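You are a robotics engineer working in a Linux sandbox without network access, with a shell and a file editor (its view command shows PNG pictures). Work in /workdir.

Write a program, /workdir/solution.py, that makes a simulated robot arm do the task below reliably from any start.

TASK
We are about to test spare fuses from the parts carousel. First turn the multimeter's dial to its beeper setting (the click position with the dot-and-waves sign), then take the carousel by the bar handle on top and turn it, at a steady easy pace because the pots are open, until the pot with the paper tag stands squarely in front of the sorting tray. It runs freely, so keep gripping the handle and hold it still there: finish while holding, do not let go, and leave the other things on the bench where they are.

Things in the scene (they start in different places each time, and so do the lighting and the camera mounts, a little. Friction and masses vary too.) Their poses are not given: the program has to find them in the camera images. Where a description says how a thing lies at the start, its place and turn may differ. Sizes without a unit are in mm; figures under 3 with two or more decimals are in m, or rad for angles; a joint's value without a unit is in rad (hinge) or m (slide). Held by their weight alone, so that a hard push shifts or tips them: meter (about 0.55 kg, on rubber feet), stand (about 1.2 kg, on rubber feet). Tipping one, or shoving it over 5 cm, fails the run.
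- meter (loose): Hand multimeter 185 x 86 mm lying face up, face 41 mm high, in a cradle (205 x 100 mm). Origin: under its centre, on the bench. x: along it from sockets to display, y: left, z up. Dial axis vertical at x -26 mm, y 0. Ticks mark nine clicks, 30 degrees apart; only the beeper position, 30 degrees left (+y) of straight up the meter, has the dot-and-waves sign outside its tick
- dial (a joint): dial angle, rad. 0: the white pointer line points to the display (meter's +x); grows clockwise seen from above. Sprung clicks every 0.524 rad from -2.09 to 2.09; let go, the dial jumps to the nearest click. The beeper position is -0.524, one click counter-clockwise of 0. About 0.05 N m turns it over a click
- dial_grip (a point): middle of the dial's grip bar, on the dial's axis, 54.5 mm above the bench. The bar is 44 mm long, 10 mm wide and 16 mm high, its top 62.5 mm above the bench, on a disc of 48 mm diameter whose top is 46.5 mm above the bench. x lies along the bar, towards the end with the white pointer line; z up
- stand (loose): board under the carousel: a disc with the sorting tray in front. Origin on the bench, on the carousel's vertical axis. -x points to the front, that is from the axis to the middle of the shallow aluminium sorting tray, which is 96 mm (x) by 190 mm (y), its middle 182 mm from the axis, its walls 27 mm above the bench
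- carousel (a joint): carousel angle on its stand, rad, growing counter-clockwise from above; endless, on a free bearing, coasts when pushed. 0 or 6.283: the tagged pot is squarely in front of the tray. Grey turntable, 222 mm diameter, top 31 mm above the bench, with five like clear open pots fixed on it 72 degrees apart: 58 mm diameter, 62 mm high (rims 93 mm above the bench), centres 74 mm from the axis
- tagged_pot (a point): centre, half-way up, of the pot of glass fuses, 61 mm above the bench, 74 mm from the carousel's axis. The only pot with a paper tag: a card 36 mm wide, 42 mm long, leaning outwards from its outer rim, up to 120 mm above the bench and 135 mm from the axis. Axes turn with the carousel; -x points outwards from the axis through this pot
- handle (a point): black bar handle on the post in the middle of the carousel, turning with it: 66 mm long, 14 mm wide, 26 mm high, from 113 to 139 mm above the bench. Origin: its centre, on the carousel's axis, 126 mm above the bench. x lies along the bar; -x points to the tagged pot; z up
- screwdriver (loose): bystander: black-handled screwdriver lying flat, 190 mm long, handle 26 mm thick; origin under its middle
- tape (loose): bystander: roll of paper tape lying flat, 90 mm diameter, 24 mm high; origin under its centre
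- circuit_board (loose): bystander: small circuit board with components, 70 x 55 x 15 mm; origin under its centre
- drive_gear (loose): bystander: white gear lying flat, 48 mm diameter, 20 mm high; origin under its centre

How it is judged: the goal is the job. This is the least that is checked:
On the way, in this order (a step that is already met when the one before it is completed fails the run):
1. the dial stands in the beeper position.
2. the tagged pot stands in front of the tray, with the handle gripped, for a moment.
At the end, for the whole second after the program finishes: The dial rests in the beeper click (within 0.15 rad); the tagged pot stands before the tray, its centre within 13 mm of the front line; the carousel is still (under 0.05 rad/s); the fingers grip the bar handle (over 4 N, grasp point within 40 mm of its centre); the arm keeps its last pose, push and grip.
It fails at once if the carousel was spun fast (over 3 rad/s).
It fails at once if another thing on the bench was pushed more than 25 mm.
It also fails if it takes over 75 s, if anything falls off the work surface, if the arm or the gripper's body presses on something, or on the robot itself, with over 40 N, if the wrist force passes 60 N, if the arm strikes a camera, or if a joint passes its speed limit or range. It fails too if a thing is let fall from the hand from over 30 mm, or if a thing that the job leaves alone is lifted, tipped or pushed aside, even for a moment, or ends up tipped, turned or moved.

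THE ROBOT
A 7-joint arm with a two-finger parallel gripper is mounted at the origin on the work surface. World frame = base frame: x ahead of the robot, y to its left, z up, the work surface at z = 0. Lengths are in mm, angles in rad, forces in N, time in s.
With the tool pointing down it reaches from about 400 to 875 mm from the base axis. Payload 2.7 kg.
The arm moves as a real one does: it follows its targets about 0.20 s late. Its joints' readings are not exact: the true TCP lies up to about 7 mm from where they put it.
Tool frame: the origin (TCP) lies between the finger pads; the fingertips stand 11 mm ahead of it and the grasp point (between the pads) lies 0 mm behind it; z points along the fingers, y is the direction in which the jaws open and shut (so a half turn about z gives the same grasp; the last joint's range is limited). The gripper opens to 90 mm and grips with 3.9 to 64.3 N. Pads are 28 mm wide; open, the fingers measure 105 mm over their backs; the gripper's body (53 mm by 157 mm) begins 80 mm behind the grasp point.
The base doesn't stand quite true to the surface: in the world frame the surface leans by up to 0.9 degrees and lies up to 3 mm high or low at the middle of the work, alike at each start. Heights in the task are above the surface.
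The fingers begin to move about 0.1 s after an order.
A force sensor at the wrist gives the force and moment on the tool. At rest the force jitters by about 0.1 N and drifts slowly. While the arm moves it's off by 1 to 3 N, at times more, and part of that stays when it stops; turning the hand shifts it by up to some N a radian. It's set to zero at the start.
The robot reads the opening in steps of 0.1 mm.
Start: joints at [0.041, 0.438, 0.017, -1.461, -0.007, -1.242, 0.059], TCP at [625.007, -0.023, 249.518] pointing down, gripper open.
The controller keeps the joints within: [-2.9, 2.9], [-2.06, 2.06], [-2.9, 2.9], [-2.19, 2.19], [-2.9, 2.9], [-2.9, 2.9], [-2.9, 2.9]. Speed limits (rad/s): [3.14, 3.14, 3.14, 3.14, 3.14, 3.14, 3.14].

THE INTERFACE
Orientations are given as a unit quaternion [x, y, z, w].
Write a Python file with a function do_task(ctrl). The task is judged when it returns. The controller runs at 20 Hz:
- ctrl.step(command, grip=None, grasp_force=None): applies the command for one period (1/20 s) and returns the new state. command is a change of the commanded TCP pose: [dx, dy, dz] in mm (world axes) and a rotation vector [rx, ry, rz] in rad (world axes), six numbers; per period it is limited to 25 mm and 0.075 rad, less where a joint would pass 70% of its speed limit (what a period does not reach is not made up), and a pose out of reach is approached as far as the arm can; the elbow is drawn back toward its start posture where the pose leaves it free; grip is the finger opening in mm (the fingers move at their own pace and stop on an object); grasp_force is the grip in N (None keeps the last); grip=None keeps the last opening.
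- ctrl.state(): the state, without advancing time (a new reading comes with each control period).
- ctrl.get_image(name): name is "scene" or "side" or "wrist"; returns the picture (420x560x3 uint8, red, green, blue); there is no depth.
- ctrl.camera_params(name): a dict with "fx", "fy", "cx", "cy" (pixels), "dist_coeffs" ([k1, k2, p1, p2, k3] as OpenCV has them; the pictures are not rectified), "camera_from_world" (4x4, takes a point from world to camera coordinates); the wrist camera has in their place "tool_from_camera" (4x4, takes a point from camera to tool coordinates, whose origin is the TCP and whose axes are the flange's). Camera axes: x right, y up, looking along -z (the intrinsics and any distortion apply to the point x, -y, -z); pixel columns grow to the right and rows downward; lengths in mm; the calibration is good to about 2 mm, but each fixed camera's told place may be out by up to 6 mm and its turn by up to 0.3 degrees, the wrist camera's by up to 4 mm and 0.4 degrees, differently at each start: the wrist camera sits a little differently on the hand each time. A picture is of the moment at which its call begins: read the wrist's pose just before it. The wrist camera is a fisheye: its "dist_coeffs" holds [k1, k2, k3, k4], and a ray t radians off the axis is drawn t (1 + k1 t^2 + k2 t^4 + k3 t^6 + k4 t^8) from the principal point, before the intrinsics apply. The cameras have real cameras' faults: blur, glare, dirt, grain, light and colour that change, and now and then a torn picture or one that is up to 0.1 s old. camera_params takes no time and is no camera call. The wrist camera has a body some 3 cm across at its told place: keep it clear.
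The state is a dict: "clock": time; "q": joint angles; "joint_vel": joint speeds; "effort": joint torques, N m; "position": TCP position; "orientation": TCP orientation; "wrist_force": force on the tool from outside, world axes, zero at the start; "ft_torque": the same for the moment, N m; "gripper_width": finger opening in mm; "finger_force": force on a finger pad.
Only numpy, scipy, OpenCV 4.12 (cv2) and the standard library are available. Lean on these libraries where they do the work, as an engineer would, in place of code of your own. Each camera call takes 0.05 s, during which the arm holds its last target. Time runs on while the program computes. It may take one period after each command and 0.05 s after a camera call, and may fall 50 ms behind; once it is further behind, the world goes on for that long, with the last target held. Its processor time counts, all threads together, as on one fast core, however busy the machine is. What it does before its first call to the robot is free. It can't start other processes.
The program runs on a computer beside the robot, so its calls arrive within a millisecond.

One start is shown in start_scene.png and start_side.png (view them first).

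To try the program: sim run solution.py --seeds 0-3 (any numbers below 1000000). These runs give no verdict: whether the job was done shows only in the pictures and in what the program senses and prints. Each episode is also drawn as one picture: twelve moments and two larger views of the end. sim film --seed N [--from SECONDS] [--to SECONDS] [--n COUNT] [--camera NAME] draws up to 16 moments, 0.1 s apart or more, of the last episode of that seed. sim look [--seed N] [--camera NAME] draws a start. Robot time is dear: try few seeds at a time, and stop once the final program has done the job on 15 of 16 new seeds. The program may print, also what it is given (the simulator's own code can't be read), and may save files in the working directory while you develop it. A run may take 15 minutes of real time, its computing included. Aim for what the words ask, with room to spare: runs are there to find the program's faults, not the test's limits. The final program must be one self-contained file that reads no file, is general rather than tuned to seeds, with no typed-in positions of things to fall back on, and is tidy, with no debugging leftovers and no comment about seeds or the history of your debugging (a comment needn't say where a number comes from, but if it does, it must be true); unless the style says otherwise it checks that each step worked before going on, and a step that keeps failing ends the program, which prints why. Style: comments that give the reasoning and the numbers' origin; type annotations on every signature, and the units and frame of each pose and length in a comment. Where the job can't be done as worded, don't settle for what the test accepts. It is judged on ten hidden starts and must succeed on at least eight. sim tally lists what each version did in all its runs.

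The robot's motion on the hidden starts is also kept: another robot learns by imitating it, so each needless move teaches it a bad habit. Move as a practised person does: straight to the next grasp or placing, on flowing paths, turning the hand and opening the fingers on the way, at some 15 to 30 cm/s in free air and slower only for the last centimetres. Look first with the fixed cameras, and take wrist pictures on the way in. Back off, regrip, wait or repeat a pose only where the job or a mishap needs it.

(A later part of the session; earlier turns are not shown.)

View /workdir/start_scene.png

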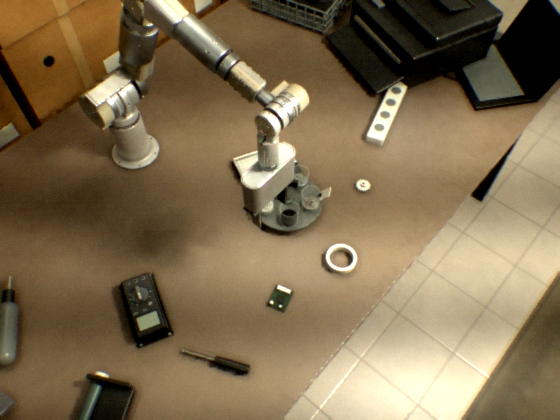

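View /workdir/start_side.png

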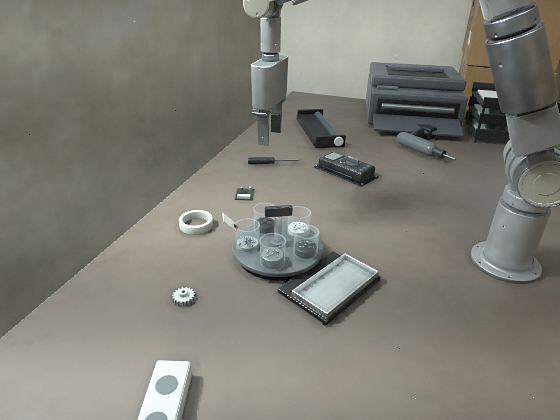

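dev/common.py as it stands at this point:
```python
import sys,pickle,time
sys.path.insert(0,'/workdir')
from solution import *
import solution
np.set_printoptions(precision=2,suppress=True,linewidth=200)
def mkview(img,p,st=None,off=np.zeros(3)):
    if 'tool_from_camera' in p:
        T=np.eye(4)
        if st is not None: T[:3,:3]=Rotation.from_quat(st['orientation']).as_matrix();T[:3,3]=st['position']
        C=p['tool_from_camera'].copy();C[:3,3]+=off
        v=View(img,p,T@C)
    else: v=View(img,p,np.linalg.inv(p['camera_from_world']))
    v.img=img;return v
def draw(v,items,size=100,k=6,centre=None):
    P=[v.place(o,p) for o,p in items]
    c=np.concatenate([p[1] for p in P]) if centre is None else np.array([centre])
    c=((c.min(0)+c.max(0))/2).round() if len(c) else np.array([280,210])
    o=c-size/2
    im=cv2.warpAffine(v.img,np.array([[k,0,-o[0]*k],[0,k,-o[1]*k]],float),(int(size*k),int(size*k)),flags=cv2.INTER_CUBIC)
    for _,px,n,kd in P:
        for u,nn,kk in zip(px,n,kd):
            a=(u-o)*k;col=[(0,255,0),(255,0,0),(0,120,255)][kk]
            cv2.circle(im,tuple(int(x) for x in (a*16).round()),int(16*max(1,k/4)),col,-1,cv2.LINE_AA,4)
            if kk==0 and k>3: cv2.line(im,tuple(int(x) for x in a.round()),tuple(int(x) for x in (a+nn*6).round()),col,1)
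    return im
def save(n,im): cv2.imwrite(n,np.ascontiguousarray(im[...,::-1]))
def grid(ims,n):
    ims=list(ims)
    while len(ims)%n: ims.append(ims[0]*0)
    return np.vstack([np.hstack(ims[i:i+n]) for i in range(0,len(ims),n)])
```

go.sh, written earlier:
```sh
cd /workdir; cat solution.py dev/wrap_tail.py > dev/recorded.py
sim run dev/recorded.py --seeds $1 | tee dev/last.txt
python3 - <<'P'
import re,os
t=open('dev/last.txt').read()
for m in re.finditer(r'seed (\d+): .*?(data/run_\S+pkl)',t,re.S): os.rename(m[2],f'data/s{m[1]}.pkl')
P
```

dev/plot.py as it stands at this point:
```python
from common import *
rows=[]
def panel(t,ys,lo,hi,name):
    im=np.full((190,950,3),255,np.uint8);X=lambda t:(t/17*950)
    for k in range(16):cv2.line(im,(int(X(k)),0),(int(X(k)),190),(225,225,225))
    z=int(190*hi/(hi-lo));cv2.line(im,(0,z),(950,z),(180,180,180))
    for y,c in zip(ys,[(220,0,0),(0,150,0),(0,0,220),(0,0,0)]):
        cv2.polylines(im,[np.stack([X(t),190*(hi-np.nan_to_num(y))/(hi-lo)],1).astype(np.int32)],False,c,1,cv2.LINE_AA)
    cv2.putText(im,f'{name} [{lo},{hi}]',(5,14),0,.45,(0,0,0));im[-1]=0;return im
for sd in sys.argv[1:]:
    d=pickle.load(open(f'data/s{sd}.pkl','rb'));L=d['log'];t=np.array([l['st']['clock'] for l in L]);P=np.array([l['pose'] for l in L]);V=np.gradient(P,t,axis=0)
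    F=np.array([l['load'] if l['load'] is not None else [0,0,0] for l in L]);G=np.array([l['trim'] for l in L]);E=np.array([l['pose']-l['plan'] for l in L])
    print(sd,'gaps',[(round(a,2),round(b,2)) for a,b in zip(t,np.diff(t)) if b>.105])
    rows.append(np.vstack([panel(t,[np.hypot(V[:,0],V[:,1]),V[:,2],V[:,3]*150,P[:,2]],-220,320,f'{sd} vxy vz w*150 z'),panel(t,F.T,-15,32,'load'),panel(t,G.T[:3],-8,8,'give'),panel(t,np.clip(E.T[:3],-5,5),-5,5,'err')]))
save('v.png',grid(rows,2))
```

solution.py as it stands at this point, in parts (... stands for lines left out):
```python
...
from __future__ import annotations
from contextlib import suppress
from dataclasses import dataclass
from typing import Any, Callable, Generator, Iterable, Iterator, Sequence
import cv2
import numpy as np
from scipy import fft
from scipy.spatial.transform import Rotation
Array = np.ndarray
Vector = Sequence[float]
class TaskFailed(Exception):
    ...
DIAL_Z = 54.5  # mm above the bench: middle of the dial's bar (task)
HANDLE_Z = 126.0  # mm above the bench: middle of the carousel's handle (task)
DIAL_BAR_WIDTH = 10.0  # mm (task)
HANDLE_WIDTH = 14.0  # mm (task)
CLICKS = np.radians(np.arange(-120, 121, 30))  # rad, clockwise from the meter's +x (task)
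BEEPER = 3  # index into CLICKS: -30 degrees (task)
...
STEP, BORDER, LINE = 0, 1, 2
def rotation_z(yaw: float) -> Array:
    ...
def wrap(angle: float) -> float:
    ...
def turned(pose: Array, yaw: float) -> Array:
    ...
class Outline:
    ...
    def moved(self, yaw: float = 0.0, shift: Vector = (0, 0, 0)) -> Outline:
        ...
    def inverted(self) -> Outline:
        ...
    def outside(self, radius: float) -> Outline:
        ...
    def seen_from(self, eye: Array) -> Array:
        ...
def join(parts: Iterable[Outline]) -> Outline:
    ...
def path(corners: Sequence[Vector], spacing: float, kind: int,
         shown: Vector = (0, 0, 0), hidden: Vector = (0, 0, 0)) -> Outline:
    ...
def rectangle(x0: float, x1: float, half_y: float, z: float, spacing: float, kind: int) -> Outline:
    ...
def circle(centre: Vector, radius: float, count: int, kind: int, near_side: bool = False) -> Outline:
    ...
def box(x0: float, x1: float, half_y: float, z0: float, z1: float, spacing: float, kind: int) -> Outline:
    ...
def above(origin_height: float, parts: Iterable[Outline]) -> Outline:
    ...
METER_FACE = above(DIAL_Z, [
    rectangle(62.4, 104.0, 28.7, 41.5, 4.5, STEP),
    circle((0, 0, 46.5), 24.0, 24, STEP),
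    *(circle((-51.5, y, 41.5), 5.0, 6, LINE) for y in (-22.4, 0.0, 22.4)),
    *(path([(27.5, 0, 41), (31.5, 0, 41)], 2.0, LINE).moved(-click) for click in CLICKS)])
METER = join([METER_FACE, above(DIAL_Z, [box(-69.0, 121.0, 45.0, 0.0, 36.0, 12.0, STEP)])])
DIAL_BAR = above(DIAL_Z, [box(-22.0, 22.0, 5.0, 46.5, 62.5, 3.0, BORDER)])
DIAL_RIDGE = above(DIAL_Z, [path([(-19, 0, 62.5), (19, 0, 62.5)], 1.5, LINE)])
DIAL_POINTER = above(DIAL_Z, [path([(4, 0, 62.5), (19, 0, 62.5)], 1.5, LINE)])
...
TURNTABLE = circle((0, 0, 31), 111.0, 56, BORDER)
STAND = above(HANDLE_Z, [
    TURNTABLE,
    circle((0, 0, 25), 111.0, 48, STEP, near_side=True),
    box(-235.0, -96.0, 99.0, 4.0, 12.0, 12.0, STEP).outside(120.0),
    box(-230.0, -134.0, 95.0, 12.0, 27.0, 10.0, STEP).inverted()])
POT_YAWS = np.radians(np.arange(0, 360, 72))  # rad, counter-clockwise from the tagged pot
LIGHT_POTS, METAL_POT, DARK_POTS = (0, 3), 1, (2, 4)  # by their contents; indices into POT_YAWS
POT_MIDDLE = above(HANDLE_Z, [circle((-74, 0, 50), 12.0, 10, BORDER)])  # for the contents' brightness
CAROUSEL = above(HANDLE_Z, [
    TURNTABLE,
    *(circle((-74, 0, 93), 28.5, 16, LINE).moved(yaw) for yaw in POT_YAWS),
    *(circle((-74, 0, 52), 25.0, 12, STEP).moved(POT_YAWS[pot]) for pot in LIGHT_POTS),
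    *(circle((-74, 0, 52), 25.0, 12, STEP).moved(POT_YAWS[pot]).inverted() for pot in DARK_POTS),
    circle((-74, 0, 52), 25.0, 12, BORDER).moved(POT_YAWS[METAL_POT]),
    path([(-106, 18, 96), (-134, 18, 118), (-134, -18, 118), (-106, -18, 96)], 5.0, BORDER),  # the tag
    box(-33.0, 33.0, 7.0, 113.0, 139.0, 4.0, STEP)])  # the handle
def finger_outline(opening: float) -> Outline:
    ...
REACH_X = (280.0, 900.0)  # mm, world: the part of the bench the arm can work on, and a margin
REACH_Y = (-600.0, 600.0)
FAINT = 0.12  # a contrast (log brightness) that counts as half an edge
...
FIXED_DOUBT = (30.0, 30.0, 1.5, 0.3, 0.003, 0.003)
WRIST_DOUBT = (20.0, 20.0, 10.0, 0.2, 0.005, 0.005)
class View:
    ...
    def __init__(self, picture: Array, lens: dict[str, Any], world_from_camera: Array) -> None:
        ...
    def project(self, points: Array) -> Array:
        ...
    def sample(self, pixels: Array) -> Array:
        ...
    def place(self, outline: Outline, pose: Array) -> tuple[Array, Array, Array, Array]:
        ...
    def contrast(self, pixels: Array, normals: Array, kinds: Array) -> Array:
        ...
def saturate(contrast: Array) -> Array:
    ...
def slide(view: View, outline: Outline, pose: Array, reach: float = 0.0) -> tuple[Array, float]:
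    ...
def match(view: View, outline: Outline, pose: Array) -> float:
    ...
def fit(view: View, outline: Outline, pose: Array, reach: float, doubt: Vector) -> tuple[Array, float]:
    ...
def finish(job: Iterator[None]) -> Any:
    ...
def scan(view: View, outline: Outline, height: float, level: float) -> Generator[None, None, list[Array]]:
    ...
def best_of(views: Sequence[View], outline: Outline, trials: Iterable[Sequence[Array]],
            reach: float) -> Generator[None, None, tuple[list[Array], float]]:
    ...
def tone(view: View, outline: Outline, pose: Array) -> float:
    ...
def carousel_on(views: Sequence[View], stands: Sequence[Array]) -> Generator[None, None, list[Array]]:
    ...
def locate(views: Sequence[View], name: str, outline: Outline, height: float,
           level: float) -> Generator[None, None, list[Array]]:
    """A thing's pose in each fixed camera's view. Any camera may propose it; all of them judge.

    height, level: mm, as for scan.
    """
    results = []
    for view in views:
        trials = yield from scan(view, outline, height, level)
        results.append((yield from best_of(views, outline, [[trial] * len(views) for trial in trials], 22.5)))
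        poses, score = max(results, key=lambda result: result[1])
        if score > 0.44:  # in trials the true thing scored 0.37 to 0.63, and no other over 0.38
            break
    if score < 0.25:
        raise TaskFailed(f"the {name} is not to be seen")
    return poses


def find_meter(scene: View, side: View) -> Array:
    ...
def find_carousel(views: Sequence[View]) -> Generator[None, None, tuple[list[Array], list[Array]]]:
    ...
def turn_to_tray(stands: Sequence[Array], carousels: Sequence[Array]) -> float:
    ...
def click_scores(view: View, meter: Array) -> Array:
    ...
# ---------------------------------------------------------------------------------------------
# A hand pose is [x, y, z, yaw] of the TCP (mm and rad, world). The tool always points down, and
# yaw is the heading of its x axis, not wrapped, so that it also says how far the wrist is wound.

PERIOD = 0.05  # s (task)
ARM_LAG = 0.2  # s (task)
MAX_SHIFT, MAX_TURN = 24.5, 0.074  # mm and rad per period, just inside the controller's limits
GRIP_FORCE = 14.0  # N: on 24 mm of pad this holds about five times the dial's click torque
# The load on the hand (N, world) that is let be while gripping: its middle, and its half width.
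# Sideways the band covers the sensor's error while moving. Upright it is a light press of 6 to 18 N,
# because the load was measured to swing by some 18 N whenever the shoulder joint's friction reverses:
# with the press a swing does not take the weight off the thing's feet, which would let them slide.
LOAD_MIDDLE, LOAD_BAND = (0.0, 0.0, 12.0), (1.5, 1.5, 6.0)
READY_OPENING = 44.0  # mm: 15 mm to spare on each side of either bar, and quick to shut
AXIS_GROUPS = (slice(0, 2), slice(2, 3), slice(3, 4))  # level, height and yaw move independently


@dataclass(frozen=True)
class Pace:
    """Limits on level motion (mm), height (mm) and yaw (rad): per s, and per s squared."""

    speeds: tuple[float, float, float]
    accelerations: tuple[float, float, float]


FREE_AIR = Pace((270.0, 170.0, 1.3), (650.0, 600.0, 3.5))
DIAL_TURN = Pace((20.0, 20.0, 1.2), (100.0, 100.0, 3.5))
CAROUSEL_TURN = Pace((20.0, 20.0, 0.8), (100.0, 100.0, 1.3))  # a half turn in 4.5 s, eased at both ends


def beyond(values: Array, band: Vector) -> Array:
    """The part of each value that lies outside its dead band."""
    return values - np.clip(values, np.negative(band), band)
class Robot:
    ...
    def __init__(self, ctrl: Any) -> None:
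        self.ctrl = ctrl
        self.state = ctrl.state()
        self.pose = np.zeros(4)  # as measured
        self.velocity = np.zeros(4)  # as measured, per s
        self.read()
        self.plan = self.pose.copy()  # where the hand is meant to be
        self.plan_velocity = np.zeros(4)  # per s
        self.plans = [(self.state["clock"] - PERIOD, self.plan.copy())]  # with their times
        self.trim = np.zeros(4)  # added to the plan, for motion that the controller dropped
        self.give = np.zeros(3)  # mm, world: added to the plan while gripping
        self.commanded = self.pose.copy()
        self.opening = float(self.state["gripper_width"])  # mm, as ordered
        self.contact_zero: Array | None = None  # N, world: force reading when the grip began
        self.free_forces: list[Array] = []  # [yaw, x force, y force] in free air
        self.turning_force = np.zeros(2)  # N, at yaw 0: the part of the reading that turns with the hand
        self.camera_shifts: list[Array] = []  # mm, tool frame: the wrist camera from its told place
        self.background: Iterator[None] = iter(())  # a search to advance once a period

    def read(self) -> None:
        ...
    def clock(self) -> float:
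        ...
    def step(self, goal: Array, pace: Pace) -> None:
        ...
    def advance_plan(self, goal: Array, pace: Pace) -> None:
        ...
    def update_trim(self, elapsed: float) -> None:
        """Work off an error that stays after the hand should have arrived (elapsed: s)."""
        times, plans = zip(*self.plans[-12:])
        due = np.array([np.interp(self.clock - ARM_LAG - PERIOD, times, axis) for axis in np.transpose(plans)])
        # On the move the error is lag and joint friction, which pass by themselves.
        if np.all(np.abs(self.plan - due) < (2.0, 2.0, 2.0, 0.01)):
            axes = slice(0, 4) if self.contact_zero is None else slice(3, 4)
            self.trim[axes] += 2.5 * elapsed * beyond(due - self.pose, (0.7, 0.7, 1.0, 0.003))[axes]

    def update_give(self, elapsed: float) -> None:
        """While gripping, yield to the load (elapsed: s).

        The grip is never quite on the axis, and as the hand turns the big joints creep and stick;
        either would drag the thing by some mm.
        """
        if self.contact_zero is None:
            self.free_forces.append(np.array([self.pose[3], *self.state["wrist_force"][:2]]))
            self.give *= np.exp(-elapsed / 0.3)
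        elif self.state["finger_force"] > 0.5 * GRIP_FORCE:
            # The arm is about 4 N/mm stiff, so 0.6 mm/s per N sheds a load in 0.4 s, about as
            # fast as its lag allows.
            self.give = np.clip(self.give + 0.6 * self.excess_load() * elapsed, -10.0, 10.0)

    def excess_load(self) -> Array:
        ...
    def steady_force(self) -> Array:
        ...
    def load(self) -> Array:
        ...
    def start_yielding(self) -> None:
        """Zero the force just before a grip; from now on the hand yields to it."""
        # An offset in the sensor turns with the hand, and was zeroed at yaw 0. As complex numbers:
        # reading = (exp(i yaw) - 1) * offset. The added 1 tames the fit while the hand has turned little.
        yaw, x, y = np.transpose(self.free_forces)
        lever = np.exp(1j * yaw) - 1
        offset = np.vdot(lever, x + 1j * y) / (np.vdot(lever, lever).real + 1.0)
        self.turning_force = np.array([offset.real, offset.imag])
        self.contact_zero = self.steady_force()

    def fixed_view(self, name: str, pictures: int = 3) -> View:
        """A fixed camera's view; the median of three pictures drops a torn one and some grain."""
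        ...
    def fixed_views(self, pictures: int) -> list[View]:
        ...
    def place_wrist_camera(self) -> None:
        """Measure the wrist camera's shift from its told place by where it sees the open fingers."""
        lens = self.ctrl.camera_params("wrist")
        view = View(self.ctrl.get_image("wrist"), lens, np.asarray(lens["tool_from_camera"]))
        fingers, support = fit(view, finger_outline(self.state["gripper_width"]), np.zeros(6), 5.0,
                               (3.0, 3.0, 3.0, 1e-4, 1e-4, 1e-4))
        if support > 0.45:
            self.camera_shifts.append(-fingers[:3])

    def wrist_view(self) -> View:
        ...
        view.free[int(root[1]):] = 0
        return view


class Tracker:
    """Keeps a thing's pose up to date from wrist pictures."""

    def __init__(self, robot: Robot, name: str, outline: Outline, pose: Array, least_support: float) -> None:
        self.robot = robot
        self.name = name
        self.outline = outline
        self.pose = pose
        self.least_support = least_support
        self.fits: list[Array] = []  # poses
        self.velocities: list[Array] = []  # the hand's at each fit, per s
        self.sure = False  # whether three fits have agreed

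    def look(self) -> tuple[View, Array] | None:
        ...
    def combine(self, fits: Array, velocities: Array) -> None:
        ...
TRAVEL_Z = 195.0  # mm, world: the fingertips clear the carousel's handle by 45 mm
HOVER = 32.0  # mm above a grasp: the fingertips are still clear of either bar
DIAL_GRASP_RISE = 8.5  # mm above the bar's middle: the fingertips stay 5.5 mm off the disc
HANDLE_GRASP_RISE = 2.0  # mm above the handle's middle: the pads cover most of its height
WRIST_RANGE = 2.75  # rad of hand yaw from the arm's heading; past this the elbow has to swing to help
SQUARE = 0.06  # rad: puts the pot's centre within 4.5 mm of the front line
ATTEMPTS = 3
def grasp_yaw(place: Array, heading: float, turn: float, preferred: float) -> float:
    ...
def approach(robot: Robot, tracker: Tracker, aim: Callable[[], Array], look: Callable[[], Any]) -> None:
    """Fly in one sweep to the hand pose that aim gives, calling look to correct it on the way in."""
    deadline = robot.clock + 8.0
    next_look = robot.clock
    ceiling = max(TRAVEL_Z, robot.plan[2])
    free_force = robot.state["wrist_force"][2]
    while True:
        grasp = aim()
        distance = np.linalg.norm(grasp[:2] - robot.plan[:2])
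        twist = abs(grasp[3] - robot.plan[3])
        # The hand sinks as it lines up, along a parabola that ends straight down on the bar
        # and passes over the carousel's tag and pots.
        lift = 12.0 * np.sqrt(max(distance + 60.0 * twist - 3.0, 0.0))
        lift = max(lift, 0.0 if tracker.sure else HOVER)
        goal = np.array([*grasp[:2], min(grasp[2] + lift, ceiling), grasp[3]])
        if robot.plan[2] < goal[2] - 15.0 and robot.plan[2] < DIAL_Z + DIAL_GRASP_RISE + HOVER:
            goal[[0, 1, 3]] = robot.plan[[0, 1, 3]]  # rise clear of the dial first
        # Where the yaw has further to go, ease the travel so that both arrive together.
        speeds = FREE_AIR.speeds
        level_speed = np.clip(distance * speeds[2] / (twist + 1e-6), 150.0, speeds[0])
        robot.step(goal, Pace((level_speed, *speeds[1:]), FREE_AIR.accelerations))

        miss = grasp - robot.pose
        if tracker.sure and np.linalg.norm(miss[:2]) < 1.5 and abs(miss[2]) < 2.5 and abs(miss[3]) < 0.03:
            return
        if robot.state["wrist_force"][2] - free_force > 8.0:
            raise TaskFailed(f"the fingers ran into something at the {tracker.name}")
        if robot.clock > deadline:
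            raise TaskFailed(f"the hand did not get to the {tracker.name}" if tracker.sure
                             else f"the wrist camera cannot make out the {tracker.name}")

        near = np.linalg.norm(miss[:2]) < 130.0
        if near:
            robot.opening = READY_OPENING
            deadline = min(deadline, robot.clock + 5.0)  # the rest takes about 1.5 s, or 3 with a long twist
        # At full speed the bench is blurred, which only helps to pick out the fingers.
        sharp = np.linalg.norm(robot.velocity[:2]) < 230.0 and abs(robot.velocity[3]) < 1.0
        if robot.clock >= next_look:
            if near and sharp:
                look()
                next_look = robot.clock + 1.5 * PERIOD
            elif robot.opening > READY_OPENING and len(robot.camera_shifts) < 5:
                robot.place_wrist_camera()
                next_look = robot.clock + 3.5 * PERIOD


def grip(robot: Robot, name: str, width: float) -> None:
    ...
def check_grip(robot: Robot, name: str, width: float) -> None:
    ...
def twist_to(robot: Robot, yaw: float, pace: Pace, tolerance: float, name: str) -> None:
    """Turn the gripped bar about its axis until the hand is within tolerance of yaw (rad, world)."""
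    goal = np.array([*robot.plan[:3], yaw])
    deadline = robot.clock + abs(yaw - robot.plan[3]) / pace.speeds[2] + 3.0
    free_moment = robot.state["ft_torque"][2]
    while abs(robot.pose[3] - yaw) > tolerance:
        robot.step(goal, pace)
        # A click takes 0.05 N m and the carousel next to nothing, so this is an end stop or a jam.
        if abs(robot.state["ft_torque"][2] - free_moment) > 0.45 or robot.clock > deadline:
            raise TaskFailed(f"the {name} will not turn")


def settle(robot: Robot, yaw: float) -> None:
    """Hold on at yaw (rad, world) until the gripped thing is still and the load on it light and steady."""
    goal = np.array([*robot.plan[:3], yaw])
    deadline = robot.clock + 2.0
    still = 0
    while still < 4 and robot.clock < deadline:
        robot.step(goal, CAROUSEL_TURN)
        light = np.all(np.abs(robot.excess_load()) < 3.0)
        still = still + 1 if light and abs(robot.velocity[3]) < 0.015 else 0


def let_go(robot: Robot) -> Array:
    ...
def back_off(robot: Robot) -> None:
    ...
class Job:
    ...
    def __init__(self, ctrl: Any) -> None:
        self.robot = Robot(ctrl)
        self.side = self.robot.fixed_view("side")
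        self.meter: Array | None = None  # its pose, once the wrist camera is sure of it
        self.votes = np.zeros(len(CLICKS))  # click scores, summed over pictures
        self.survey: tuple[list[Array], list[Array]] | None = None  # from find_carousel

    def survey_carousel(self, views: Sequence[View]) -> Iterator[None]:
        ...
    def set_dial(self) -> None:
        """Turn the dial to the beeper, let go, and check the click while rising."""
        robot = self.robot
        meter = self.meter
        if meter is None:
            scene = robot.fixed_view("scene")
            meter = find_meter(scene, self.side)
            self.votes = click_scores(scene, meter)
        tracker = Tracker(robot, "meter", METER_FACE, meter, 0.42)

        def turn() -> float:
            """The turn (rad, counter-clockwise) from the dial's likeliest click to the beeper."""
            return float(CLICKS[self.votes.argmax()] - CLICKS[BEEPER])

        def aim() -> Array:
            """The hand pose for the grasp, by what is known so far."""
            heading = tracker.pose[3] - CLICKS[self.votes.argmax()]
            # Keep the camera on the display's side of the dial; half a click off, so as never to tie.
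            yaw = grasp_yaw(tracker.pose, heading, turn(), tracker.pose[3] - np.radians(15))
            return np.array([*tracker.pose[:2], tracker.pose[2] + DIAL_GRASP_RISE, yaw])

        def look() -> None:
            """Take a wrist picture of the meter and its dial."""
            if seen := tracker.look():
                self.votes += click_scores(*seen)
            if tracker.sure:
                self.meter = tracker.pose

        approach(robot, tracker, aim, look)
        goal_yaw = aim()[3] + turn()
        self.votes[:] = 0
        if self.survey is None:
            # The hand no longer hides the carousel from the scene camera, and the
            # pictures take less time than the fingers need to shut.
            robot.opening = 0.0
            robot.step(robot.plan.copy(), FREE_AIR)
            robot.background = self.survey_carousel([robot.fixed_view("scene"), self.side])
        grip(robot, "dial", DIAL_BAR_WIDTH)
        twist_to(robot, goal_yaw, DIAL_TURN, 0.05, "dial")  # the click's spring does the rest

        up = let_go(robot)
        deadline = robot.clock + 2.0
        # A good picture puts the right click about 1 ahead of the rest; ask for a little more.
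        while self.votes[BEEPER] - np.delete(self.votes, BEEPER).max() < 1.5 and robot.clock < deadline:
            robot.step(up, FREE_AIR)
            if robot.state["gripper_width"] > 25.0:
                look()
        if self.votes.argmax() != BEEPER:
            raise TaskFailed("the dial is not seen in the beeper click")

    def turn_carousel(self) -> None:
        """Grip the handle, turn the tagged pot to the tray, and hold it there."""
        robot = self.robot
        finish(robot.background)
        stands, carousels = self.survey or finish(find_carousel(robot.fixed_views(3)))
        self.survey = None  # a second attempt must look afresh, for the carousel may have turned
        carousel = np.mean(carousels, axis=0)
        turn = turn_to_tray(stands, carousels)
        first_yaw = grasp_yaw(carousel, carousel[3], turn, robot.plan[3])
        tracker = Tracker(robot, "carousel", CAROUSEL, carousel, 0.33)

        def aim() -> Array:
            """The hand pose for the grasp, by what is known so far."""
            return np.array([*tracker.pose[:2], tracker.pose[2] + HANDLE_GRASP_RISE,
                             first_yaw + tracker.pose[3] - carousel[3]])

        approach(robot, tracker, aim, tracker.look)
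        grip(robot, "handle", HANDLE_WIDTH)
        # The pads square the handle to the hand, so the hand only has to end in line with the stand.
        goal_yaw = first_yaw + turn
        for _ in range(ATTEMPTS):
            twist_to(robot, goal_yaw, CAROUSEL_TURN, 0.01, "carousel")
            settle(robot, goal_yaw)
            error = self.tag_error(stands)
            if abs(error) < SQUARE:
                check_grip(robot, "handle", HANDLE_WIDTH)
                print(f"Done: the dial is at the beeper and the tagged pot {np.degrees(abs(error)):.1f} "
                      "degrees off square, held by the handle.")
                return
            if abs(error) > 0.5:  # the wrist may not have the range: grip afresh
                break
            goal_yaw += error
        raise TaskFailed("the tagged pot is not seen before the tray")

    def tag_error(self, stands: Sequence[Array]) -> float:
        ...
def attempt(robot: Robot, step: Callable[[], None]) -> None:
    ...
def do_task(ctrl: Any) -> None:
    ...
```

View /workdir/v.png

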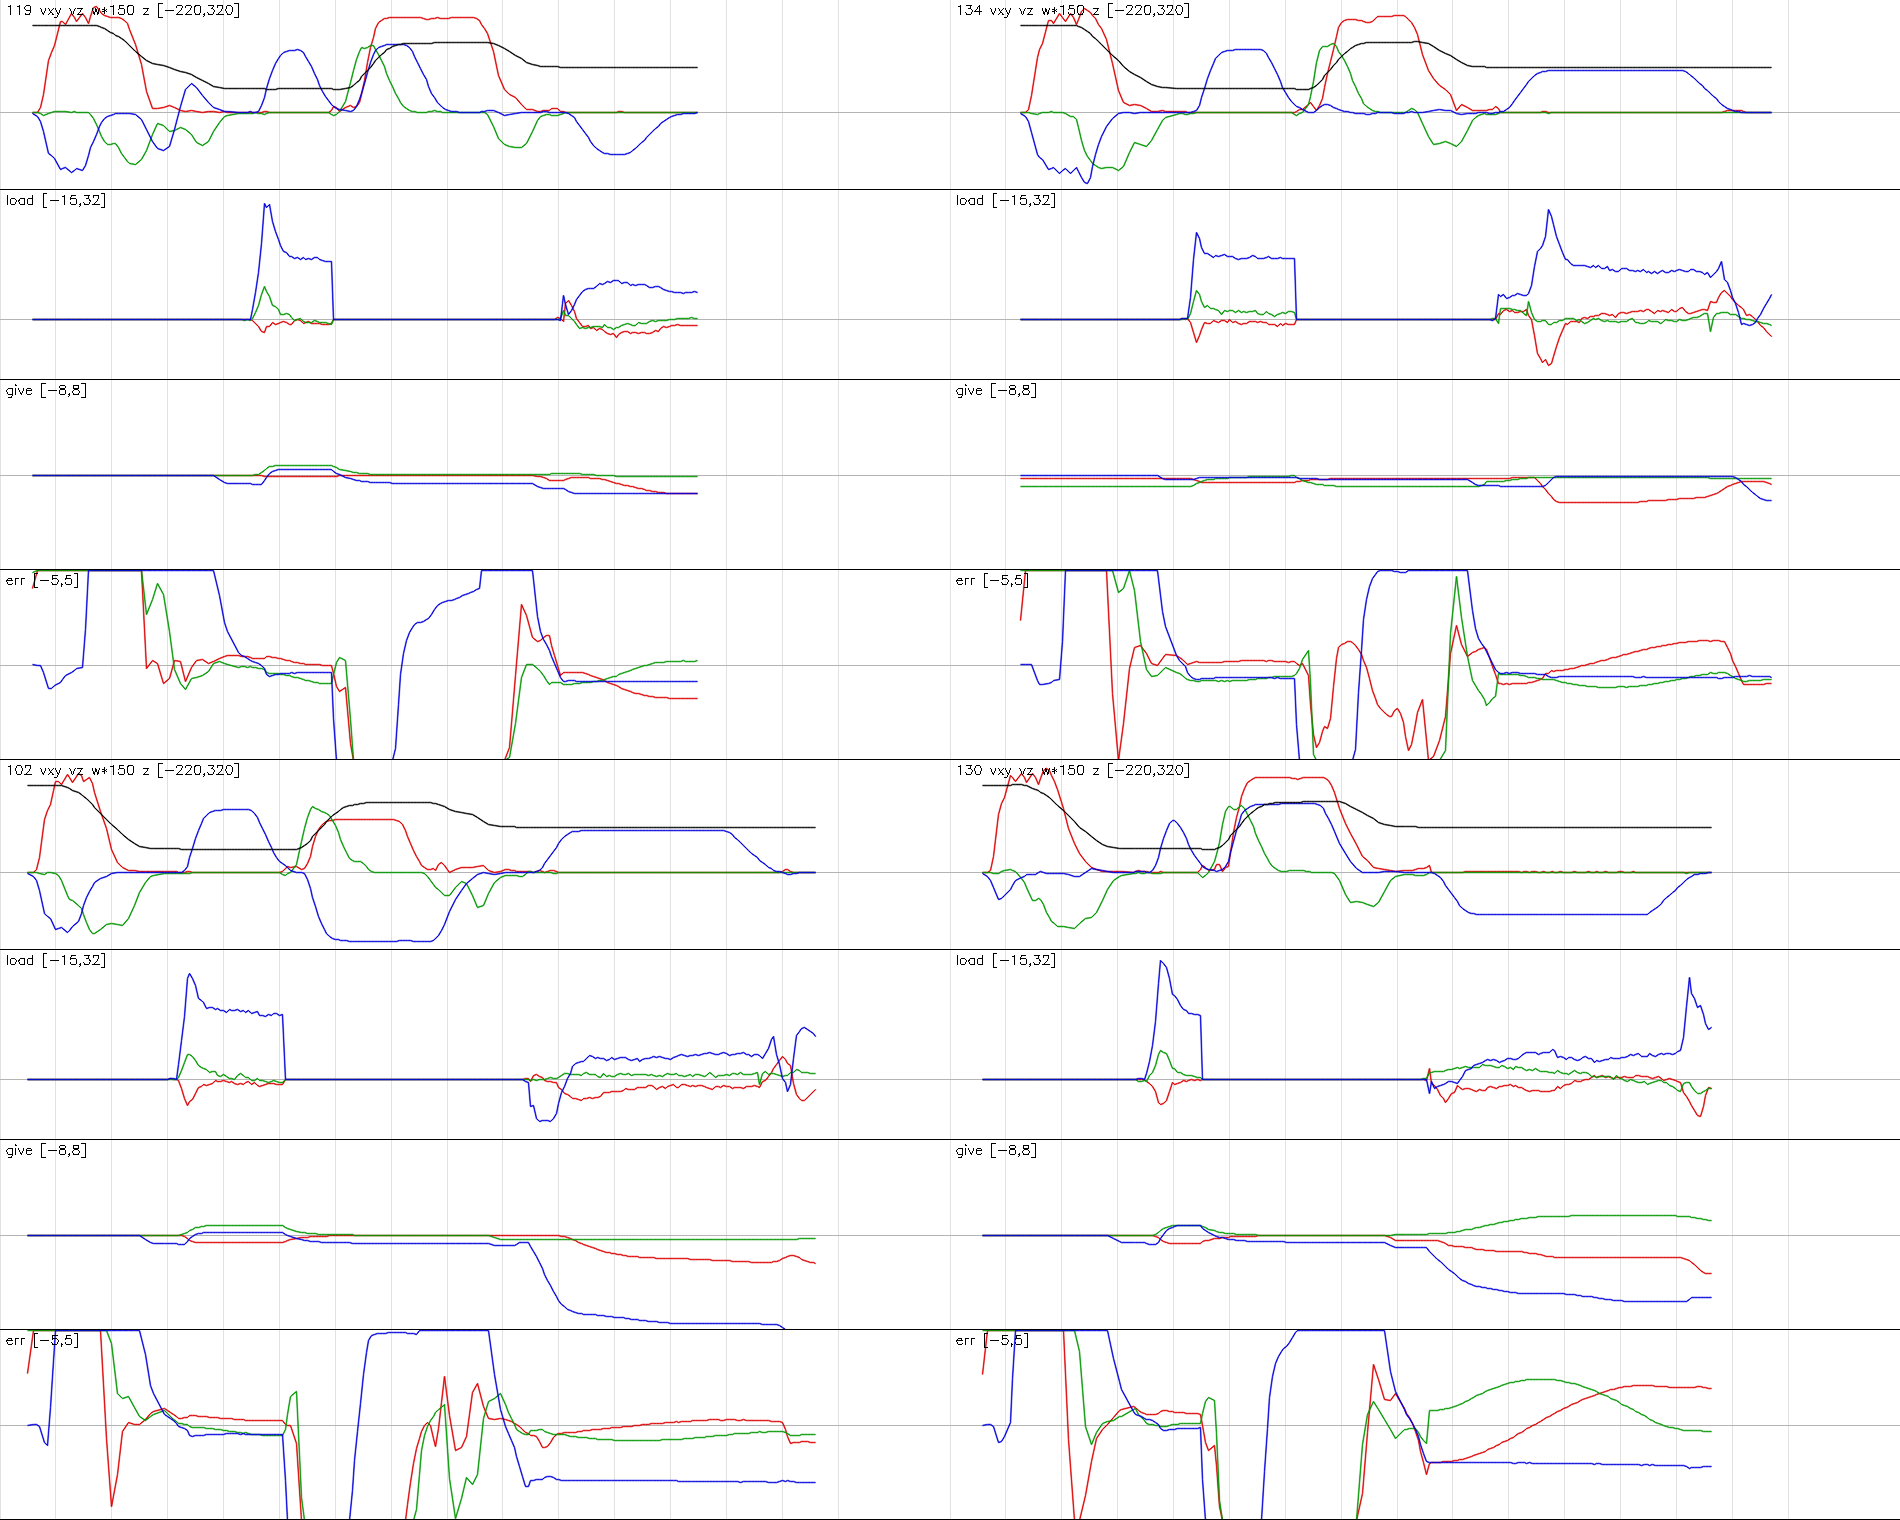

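```bash
cd /workdir; python3 - <<'E'
s=open('solution.py').read()
def rep(a,b):
    global s
    assert s.count(a)==1,a
    s=s.replace(a,b)
rep('''                self.votes += click_scores(*seen)
''','''                # Moving at 60 mm/s smears the picture by about the pointer's width.
                blur = np.linalg.norm(tracker.velocities[-1][:2]) / 60.0
                self.votes += click_scores(*seen) / (1.0 + blur ** 2)
''')
rep('''            # fast as its lag allows.
            self.give = np.clip(self.give + 0.6 * self.excess_load() * elapsed, -10.0, 10.0)
''','''            # fast as its lag allows. A loss of press is made up faster: the band takes the overshoot.
            excess = self.excess_load()
            gain = np.array([0.6, 0.6, 1.2 if excess[2] < 0 else 0.6])  # mm/s per N
            self.give = np.clip(self.give + gain * excess * elapsed, -12.0, 12.0)
''')
rep('''        self.contact_zero = self.steady_force()
''','''        self.contact_zero = self.steady_force()
        # A hand that has sagged below its plan would lift the thing when the arm catches up.
        self.give[2] = min(0.0, self.pose[2] - self.plan[2])
''')
rep('''        if np.all(np.abs(self.plan - due) < (2.0, 2.0, 2.0, 0.01)):''','''        if np.all(np.abs([self.plan - due, self.plan_velocity * ARM_LAG]) < (2.0, 2.0, 2.0, 0.01)):''')
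rep('''        self.side = self.robot.fixed_view("side")
''','''        self.side = self.robot.fixed_view("side")  # nothing is in this camera's way at the start
        self.robot.place_wrist_camera()
''')
rep("len(robot.camera_shifts) < 5:","len(robot.camera_shifts) < 4:")
rep("    next_look = robot.clock\n","    next_look = robot.clock + 0.5  # s: once under way\n")
rep("GRIP_FORCE = 14.0  # N: on 24 mm of pad this holds about five times the dial's click torque","GRIP_FORCE = 14.0  # N: across the 28 mm pads this carries several times the dial's click torque")
rep("# in trials the true thing scored 0.37 to 0.63, and no other over 0.38","# measured: the true thing scores about 0.4 to 0.6, look-alikes under 0.4")
rep("    if score < 0.25:\n","    if score < 0.25:  # lenient, since the wrist camera checks the find before anything is touched\n")
rep("# a search to advance once a period","# a search to advance between commands")
rep("FREE_AIR = Pace((270.0, 170.0, 1.3), (650.0, 600.0, 3.5))\n","FREE_AIR = Pace((270.0, 170.0, 1.3), (650.0, 600.0, 3.5))  # 15 to 30 cm/s is a person's pace (task)\n")
rep("        self.commanded = self.pose.copy()\n","        self.commanded = self.pose.copy()  # the sum of the commands so far\n")
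rep("        self.pose = np.zeros(4)  # as measured\n","        self.pose = np.zeros(4)  # hand pose, as measured\n")
rep("        self.plan = self.pose.copy()  # where the hand is meant to be\n","        self.plan = self.pose.copy()  # hand pose where it is meant to be\n")
rep("# [yaw, x force, y force] in free air","# [yaw, x force, y force] in free air; rad and N, world")
rep('''        fingers, support = fit(view, finger''','''        # Only a shift is fitted: at the fingers the camera's small turn amounts to one.
        fingers, support = fit(view, finger''')
rep("        if support > 0.45:\n","        if support > 0.45:  # a clear picture gives 0.6 to 0.8\n")
rep('''least_support: float) -> None:
''','''least_support: float) -> None:
        """pose: a first guess, good to 25 mm. least_support: the support a fit needs to count."""
''')
rep('''        tracker = Tracker(robot, "meter", METER_FACE, meter, 0.42)''','''        tracker = Tracker(robot, "meter", METER_FACE, meter, 0.42)  # sharp: 0.9, another thing: 0.2''')
rep('''CAROUSEL, carousel, 0.33)''','''CAROUSEL, carousel, 0.33)  # sharp: 0.6, as the pots are clear''')
rep('''        # The hand sinks as it lines up, along a parabola that ends straight down on the bar
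        # and passes over the carousel's tag and pots.
''','''        # The hand sinks as it lines up, along a parabola that ends straight down on the bar. Only
        # 50 mm from the dial the fingertips are still above the carousel's tag. A rad of twist
        # counts as 60 mm, and the last 3 mm are within the fingers' clearance.
''')
rep('''        if robot.state["wrist_force"][2] - free_force > 8.0:
''','''        if robot.state["wrist_force"][2] - free_force > 8.0:  # N: well over the sensor's error in motion
''')
rep('''        near = np.linalg.norm(miss[:2]) < 130.0
''','''        near = np.linalg.norm(miss[:2]) < 130.0  # mm: the thing is in good view and the hand braking
''')
rep('''        if robot.plan[2] < goal[2] - 15.0 and robot.plan[2] < DIAL_Z + DIAL_GRASP_RISE + HOVER:''','''        if robot.plan[2] < min(goal[2] - 15.0, DIAL_Z + DIAL_GRASP_RISE + HOVER):''')
rep('''    """Fly in one sweep to the hand pose that aim gives, calling look to correct it on the way in."""
''','''    """Fly in one sweep to the hand pose that aim gives, calling look to correct it on the way in.

    The hand does not go down beside the bar until the tracker is sure of it.
    """
''')
rep('''        light = np.all(np.abs(robot.excess_load()) < 3.0)
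''','''        light = np.all(np.abs(robot.excess_load()) < 3.0)  # N
''')
rep("abs(robot.velocity[3]) < 0.015 else 0\n","abs(robot.velocity[3]) < 0.015 else 0  # rad/s; still is under 0.05 (task)\n")
rep('''        if abs(robot.state["ft_torque"][2] - free_moment) > 0.45 or''','''        if abs(robot.state["ft_torque"][2] - free_moment) > 0.35 or''')
rep("# A click takes 0.05 N m and the carousel next to nothing, so this is an end stop or a jam.","# A click takes 0.05 N m and the carousel next to nothing, so 0.35 is an end stop or a jam.")
open('solution.py','w').write(s)
E
awk 'length>120' solution.py; python3 -m pyflakes solution.py 2>&1 | head; cat > dev/st.py <<'E'
from common import *
for sd in(116,124,103,117,136):
    d=pickle.load(open(f'data/s{sd}.pkl','rb'));L=d['log'][-20:];t=np.array([l['st']['clock'] for l in L]);y=np.array([l['pose'][3] for l in L])
    print(sd,'yaw rate max %.4f'%np.abs(np.diff(y)/np.diff(t)).max(),'yaw range %.5f'%np.ptp(y),'Mz range %.3f'%np.ptp([l['st']['ft_torque'][2] for l in L]),'finger',min(l['st']['finger_force'] for l in L),L[0]['load'],L[-1]['load'])
E
python3 dev/st.py; bash dev/go.sh 102,119,200,201 | grep -v -e data/ -e drawn; python3 dev/summ.py 102 119 200 201;python3 dev/plot.py 102 119 200 201
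```

View /workdir/v.png

```text
116 yaw rate max 0.0012 yaw range 0.00006 Mz range 0.020 finger 13.994380384683609 [ 2.81 -5.04 10.24] [ 2.69 -5.03 10.27]
124 yaw rate max 0.0010 yaw range 0.00007 Mz range 0.023 finger 13.996406346559525 [-0.43 -0.34  5.54] [-0.34 -0.33  5.45]
103 yaw rate max 0.0012 yaw range 0.00010 Mz range 0.011 finger 13.997323215007782 [ 1.08 -0.06  6.23] [ 1.22 -0.09  6.27]
117 yaw rate max 0.0013 yaw range 0.00008 Mz range 0.013 finger 13.991084396839142 [-2.7  -2.55  5.5 ] [-2.65 -2.3   5.42]
136 yaw rate max 0.0010 yaw range 0.00006 Mz range 0.020 finger 13.99851143360138 [-0.58  0.63  5.94] [-0.46  0.77  5.82]
seed 102: ran (16.12 s, 0.32 s of it while the program computed)
  peaks (forces smoothed over 0.04 s; joint_speed as a share of its limit): {'wrist_N': 27.53, 'joint_speed': 0.48}
  printed:
    Done: the dial is at the beeper and the tagged pot 0.9 degrees off square, held by the handle.
seed 119: ran (13.5 s, 0.45 s of it while the program computed)
  peaks (forces smoothed over 0.04 s; joint_speed as a share of its limit): {'wrist_N': 28.35, 'joint_speed': 0.33}
  printed:
    Done: the dial is at the beeper and the tagged pot 0.4 degrees off square, held by the handle.
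seed 200: ran (15.73 s, 0.38 s of it while the program computed)
  peaks (forces smoothed over 0.04 s; joint_speed as a share of its limit): {'wrist_N': 25.64, 'joint_speed': 0.48}
  printed:
    Done: the dial is at the beeper and the tagged pot 0.5 degrees off square, held by the handle.
seed 201: ran (15.89 s, 0.34 s of it while the program computed)
  peaks (forces smoothed over 0.04 s; joint_speed as a share of its limit): {'wrist_N': 28.6, 'joint_speed': 0.5}
  printed:
    Done: the dial is at the beeper and the tagged pot 0.3 degrees off square, held by the handle.
4 run
== seed 102 shift [-0.4  0.2 -4.2] nF 4 tf [-0.2 -0. ] max|q7| 2.41 |q3| 0.30
  grip 3.0-5.0 at [ 511.9 -260.8   67.9   -0.9] turn 89 err0 [0.9 0.8 0.4] drift max 1.4 end [-0.5 -1.3 -1. ] Fxy 9 Fz 0..28 Mz 0.11
      support [0.53 0.5  0.68 0.68 0.92 0.92 0.93 0.95 0.95 0.94] last fit [ 511.  -261.4   58.8]
  grip 9.1-14.5 at [595.8  -1.1 129.5  -2.5] turn 161 err0 [ 0.1  0.3 -1.4] drift max 2.2 end [-2.  -0.8 -1.9] Fxy 9 Fz -7..11 Mz 0.03
      support [0.53 0.59 0.55 0.57 0.57 0.59 0.47 0.58 0.6 ] last fit [595.6  -1.6 126. ]
  clicks [(60, 0.5), (60, 0.3), (60, 0.4), (60, 0.6), (60, 0.8), (60, 1.2), (60, 1.2), (60, 1.2), (60, 1.3), (60, 1.3), (60, 1.3), (-30, 1.0), (-30, 1.0)]
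  meter moved [ 0.4 -2. ] -0.3
  stand [20.2 18.6] car [-141.3 -141.4] turn 160.7 stand moved [0. 0. 0. 0.]
  stand [20.  18.7] car [19.4 21.1] turn -0.9 stand moved [-1.7  0.2 -2.   0.5]
== seed 119 shift [ 5.  -1.4  0.9] nF 4 tf [ 1.5 -0. ] max|q7| 1.36 |q3| 0.33
  grip 3.6-5.2 at [ 346.5 -347.9   68.    -1. ] turn 59 err0 [0.8 0.3 0.1] drift max 1.2 end [-0.6 -1.  -1. ] Fxy 8 Fz 0..28 Mz 0.08
      support [0.57 0.58 0.59 0.79 0.88 0.95 0.93 0.91 0.92 0.93] last fit [ 345.7 -348.2   59.5]
  grip 9.3-11.8 at [545.3 248.8 130.1   1.4] turn -54 err0 [ 0.4 -1.  -0.3] drift max 2.6 end [-2.4  1.2 -1. ] Fxy 5 Fz 0..11 Mz 0.06
      support [0.44 0.41 0.5  0.61 0.57 0.61 0.58 0.6  0.61] last fit [544.7 249.8 129. ]
  clicks [(30, 0.3), (120, 0.0), (60, 0.1), (30, 1.0), (30, 1.2), (30, 1.1), (30, 1.2), (30, 1.4), (30, 1.6), (30, 1.4), (30, 1.7), (-30, 0.8), (-30, 0.3), (-30, 0.8)]
  meter moved [-0.  -1.2] -0.5
  stand [26.2 26.5] car [79.9 80.5] turn -53.8 stand moved [0. 0. 0. 0.]
  stand [26.  26.1] car [25.7 27.2] turn -0.4 stand moved [-0.1 -0.1 -0.1 -1.5]
== seed 200 shift [ 0.   0.5 -2.9] nF 4 tf [-0.1 -0. ] max|q7| 2.60 |q3| 0.33
  grip 2.7-4.7 at [ 599.3 -193.8   69.1   -0.7] turn 89 err0 [0.7 0.6 0.4] drift max 1.6 end [-0.3 -1.6 -1.2] Fxy 9 Fz 0..24 Mz 0.12
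      support [0.53 0.47 0.61 0.71 0.76 0.91 0.85 0.84 0.86 0.86] last fit [ 598.6 -194.5   60.1]
  grip 9.0-14.1 at [552.6  76.7 129.6  -2.5] turn 147 err0 [ 0.   0.4 -1.6] drift max 2.2 end [-2.  -0.7 -1.8] Fxy 9 Fz -5..15 Mz 0.09
      support [0.54 0.55 0.62 0.63 0.63 0.59 0.6  0.53 0.56] last fit [552.7  76.3 129.6]
  clicks [(60, 0.4), (90, 0.4), (60, 0.3), (60, 0.4), (60, 0.5), (60, 0.7), (60, 0.6), (60, 0.6), (60, 0.5), (60, 0.6), (60, 0.7), (-30, 1.6)]
  meter moved [-0.4 -1.5] -0.3
  stand [2.3 2.3] car [-144.4 -145.5] turn 147.3 stand moved [0. 0. 0. 0.]
  stand [1.9 2.2] car [2. 3.] turn -0.5 stand moved [-3.2 -0.1 -1.5 -1.5]
== seed 201 shift [ 1.9  0.  -1.7] nF 4 tf [-0.   0.6] max|q7| 2.72 |q3| 0.30
  grip 3.4-5.0 at [ 515.4 -354.9   68.3   -0.3] turn 59 err0 [0.7 0.4 0.6] drift max 0.6 end [-0.3 -0.5 -1. ] Fxy 9 Fz -0..27 Mz 0.10
      support [0.38 0.42 0.58 0.82 0.96 0.93 0.92 0.92 0.92 0.96 0.94] last fit [ 514.7 -355.4   59. ]
  grip 9.2-14.3 at [595.8 124.2 130.   -2.6] turn 157 err0 [0.3 0.5 0.2] drift max 2.0 end [-1.9 -0.5 -0.8] Fxy 13 Fz 0..27 Mz 0.07
      support [0.42 0.45 0.49 0.57 0.58 0.59 0.55 0.56 0.53] last fit [595.6 123.6 128.3]
  clicks [(30, 1.7), (30, 0.4), (30, 1.3), (30, 1.1), (30, 1.4), (30, 1.4), (30, 1.5), (30, 1.6), (30, 1.8), (30, 1.7), (30, 1.7), (-30, 1.7)]
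  meter moved [0.1 0.1] -0.1
  stand [7.6 7.9] car [-149.1 -149.4] turn 157.0 stand moved [0. 0. 0. 0.]
  stand [7.4 7.9] car [7.2 8.7] turn -0.3 stand moved [-1.  -0.3 -1.2  0.1]
102 gaps [(np.float64(2.72), np.float64(0.2))]
119 gaps [(np.float64(3.4), np.float64(0.2))]
200 gaps [(np.float64(2.43), np.float64(0.2))]
201 gaps [(np.float64(3.15), np.float64(0.2))]
```

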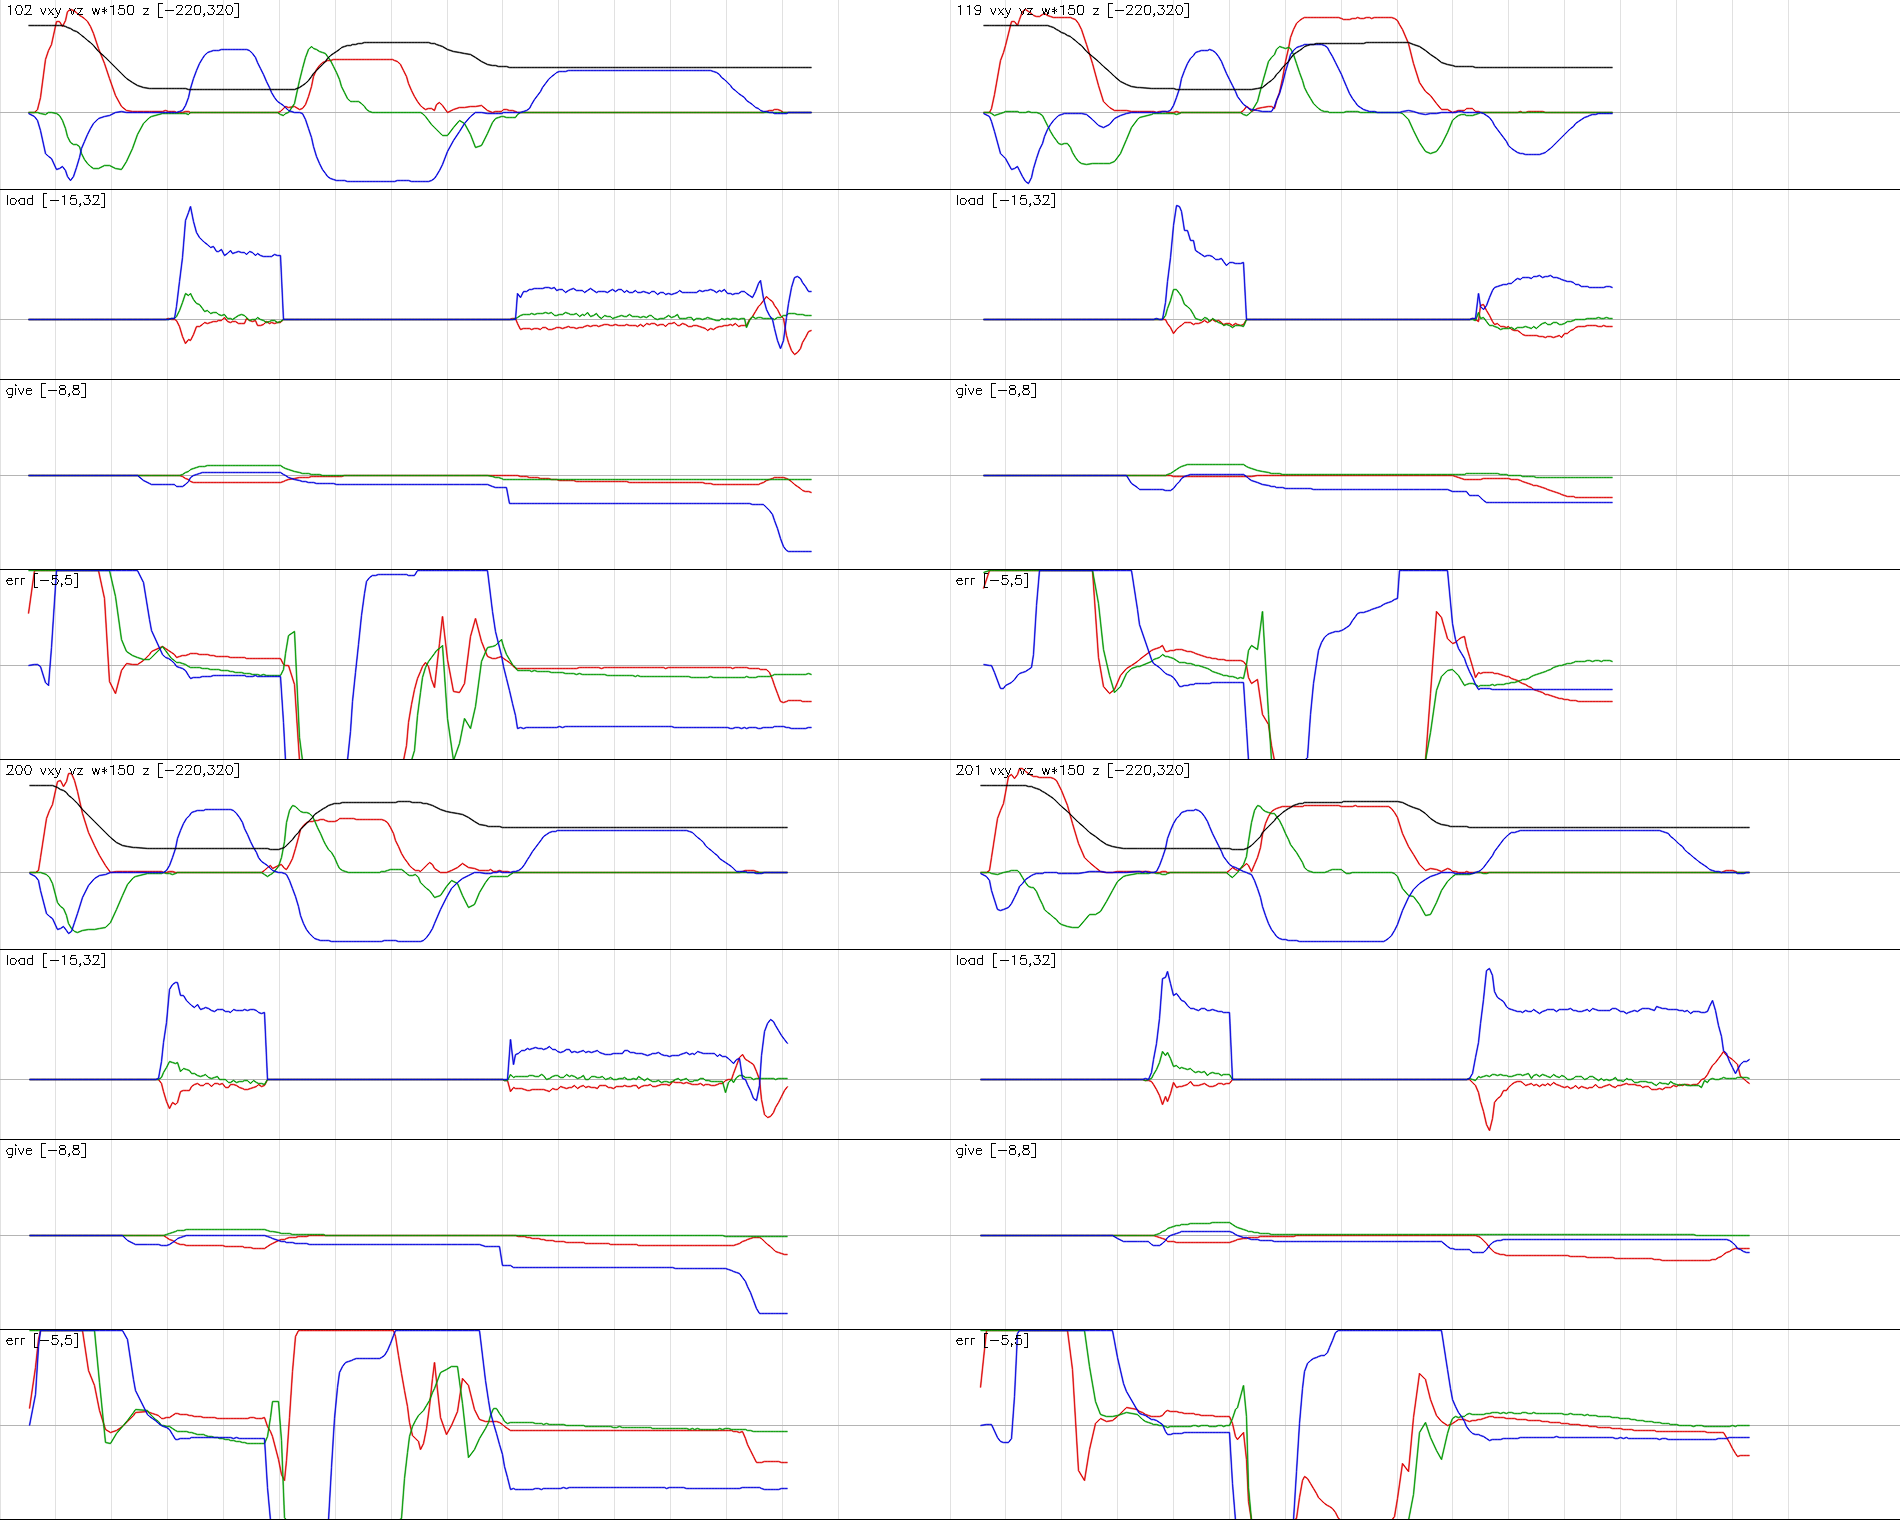

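```bash
cd /workdir; python3 - <<'E'
s=open('solution.py').read()
a="# with the press a swing does not take the weight off the thing's feet, which would let them slide."
assert a in s
s=s.replace(a,"# starting from the press, an upward swing still leaves some weight on the thing's feet.")
open('solution.py','w').write(s)
open('dev/fault1.py','w').write(s+'''
_f=find_carousel;_n=[0]
def find_carousel(v):
    st,c=yield from _f(v);_n[0]+=1
    return st,([turned(p,np.radians(144)) for p in c] if _n[0]==1 else c)
''')
open('dev/fault2.py','w').write(s+'''
_t=twist_to;_n=[0];_s=settle
def twist_to(r,y,p,t,n):
    _n[0]+=1
    _t(r,y+(0.52 if _n[0]==1 else 0),p,t,n)
_tt=turn_to_tray;_m=[0]
def turn_to_tray(a,b):
    _m[0]+=1;r=_tt(a,b);print('turn',np.degrees(r));return r+(0.2 if _m[0]==1 else 0)
''')
E
sim run dev/fault1.py --seeds 2; sim run dev/fault2.py --seeds 3
```

```text
seed 2: ran (17.02 s, 0.82 s of it while the program computed)
  peaks (forces smoothed over 0.04 s; joint_speed as a share of its limit): {'wrist_N': 30.95, 'joint_speed': 0.27}
  printed:
    Trying again: the carousel will not turn.
    Done: the dial is at the beeper and the tagged pot 1.2 degrees off square, held by the handle.
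seed 2 drawn, picture: /workdir/pics/film_27_2.png
1 run
seed 3: ran (21.44 s, 0.79 s of it while the program computed)
  peaks (forces smoothed over 0.04 s; joint_speed as a share of its limit): {'wrist_N': 31.16, 'joint_speed': 0.34}
  printed:
    Trying again: the dial is not seen in the beeper click.
    turn -80.9395280131568
    turn -12.103413589768264
    turn -12.123335903283678
    turn 0.6966970886604301
    Done: the dial is at the beeper and the tagged pot 0.7 degrees off square, held by the handle.
seed 3 drawn, picture: /workdir/pics/film_28_3.png
1 run
```

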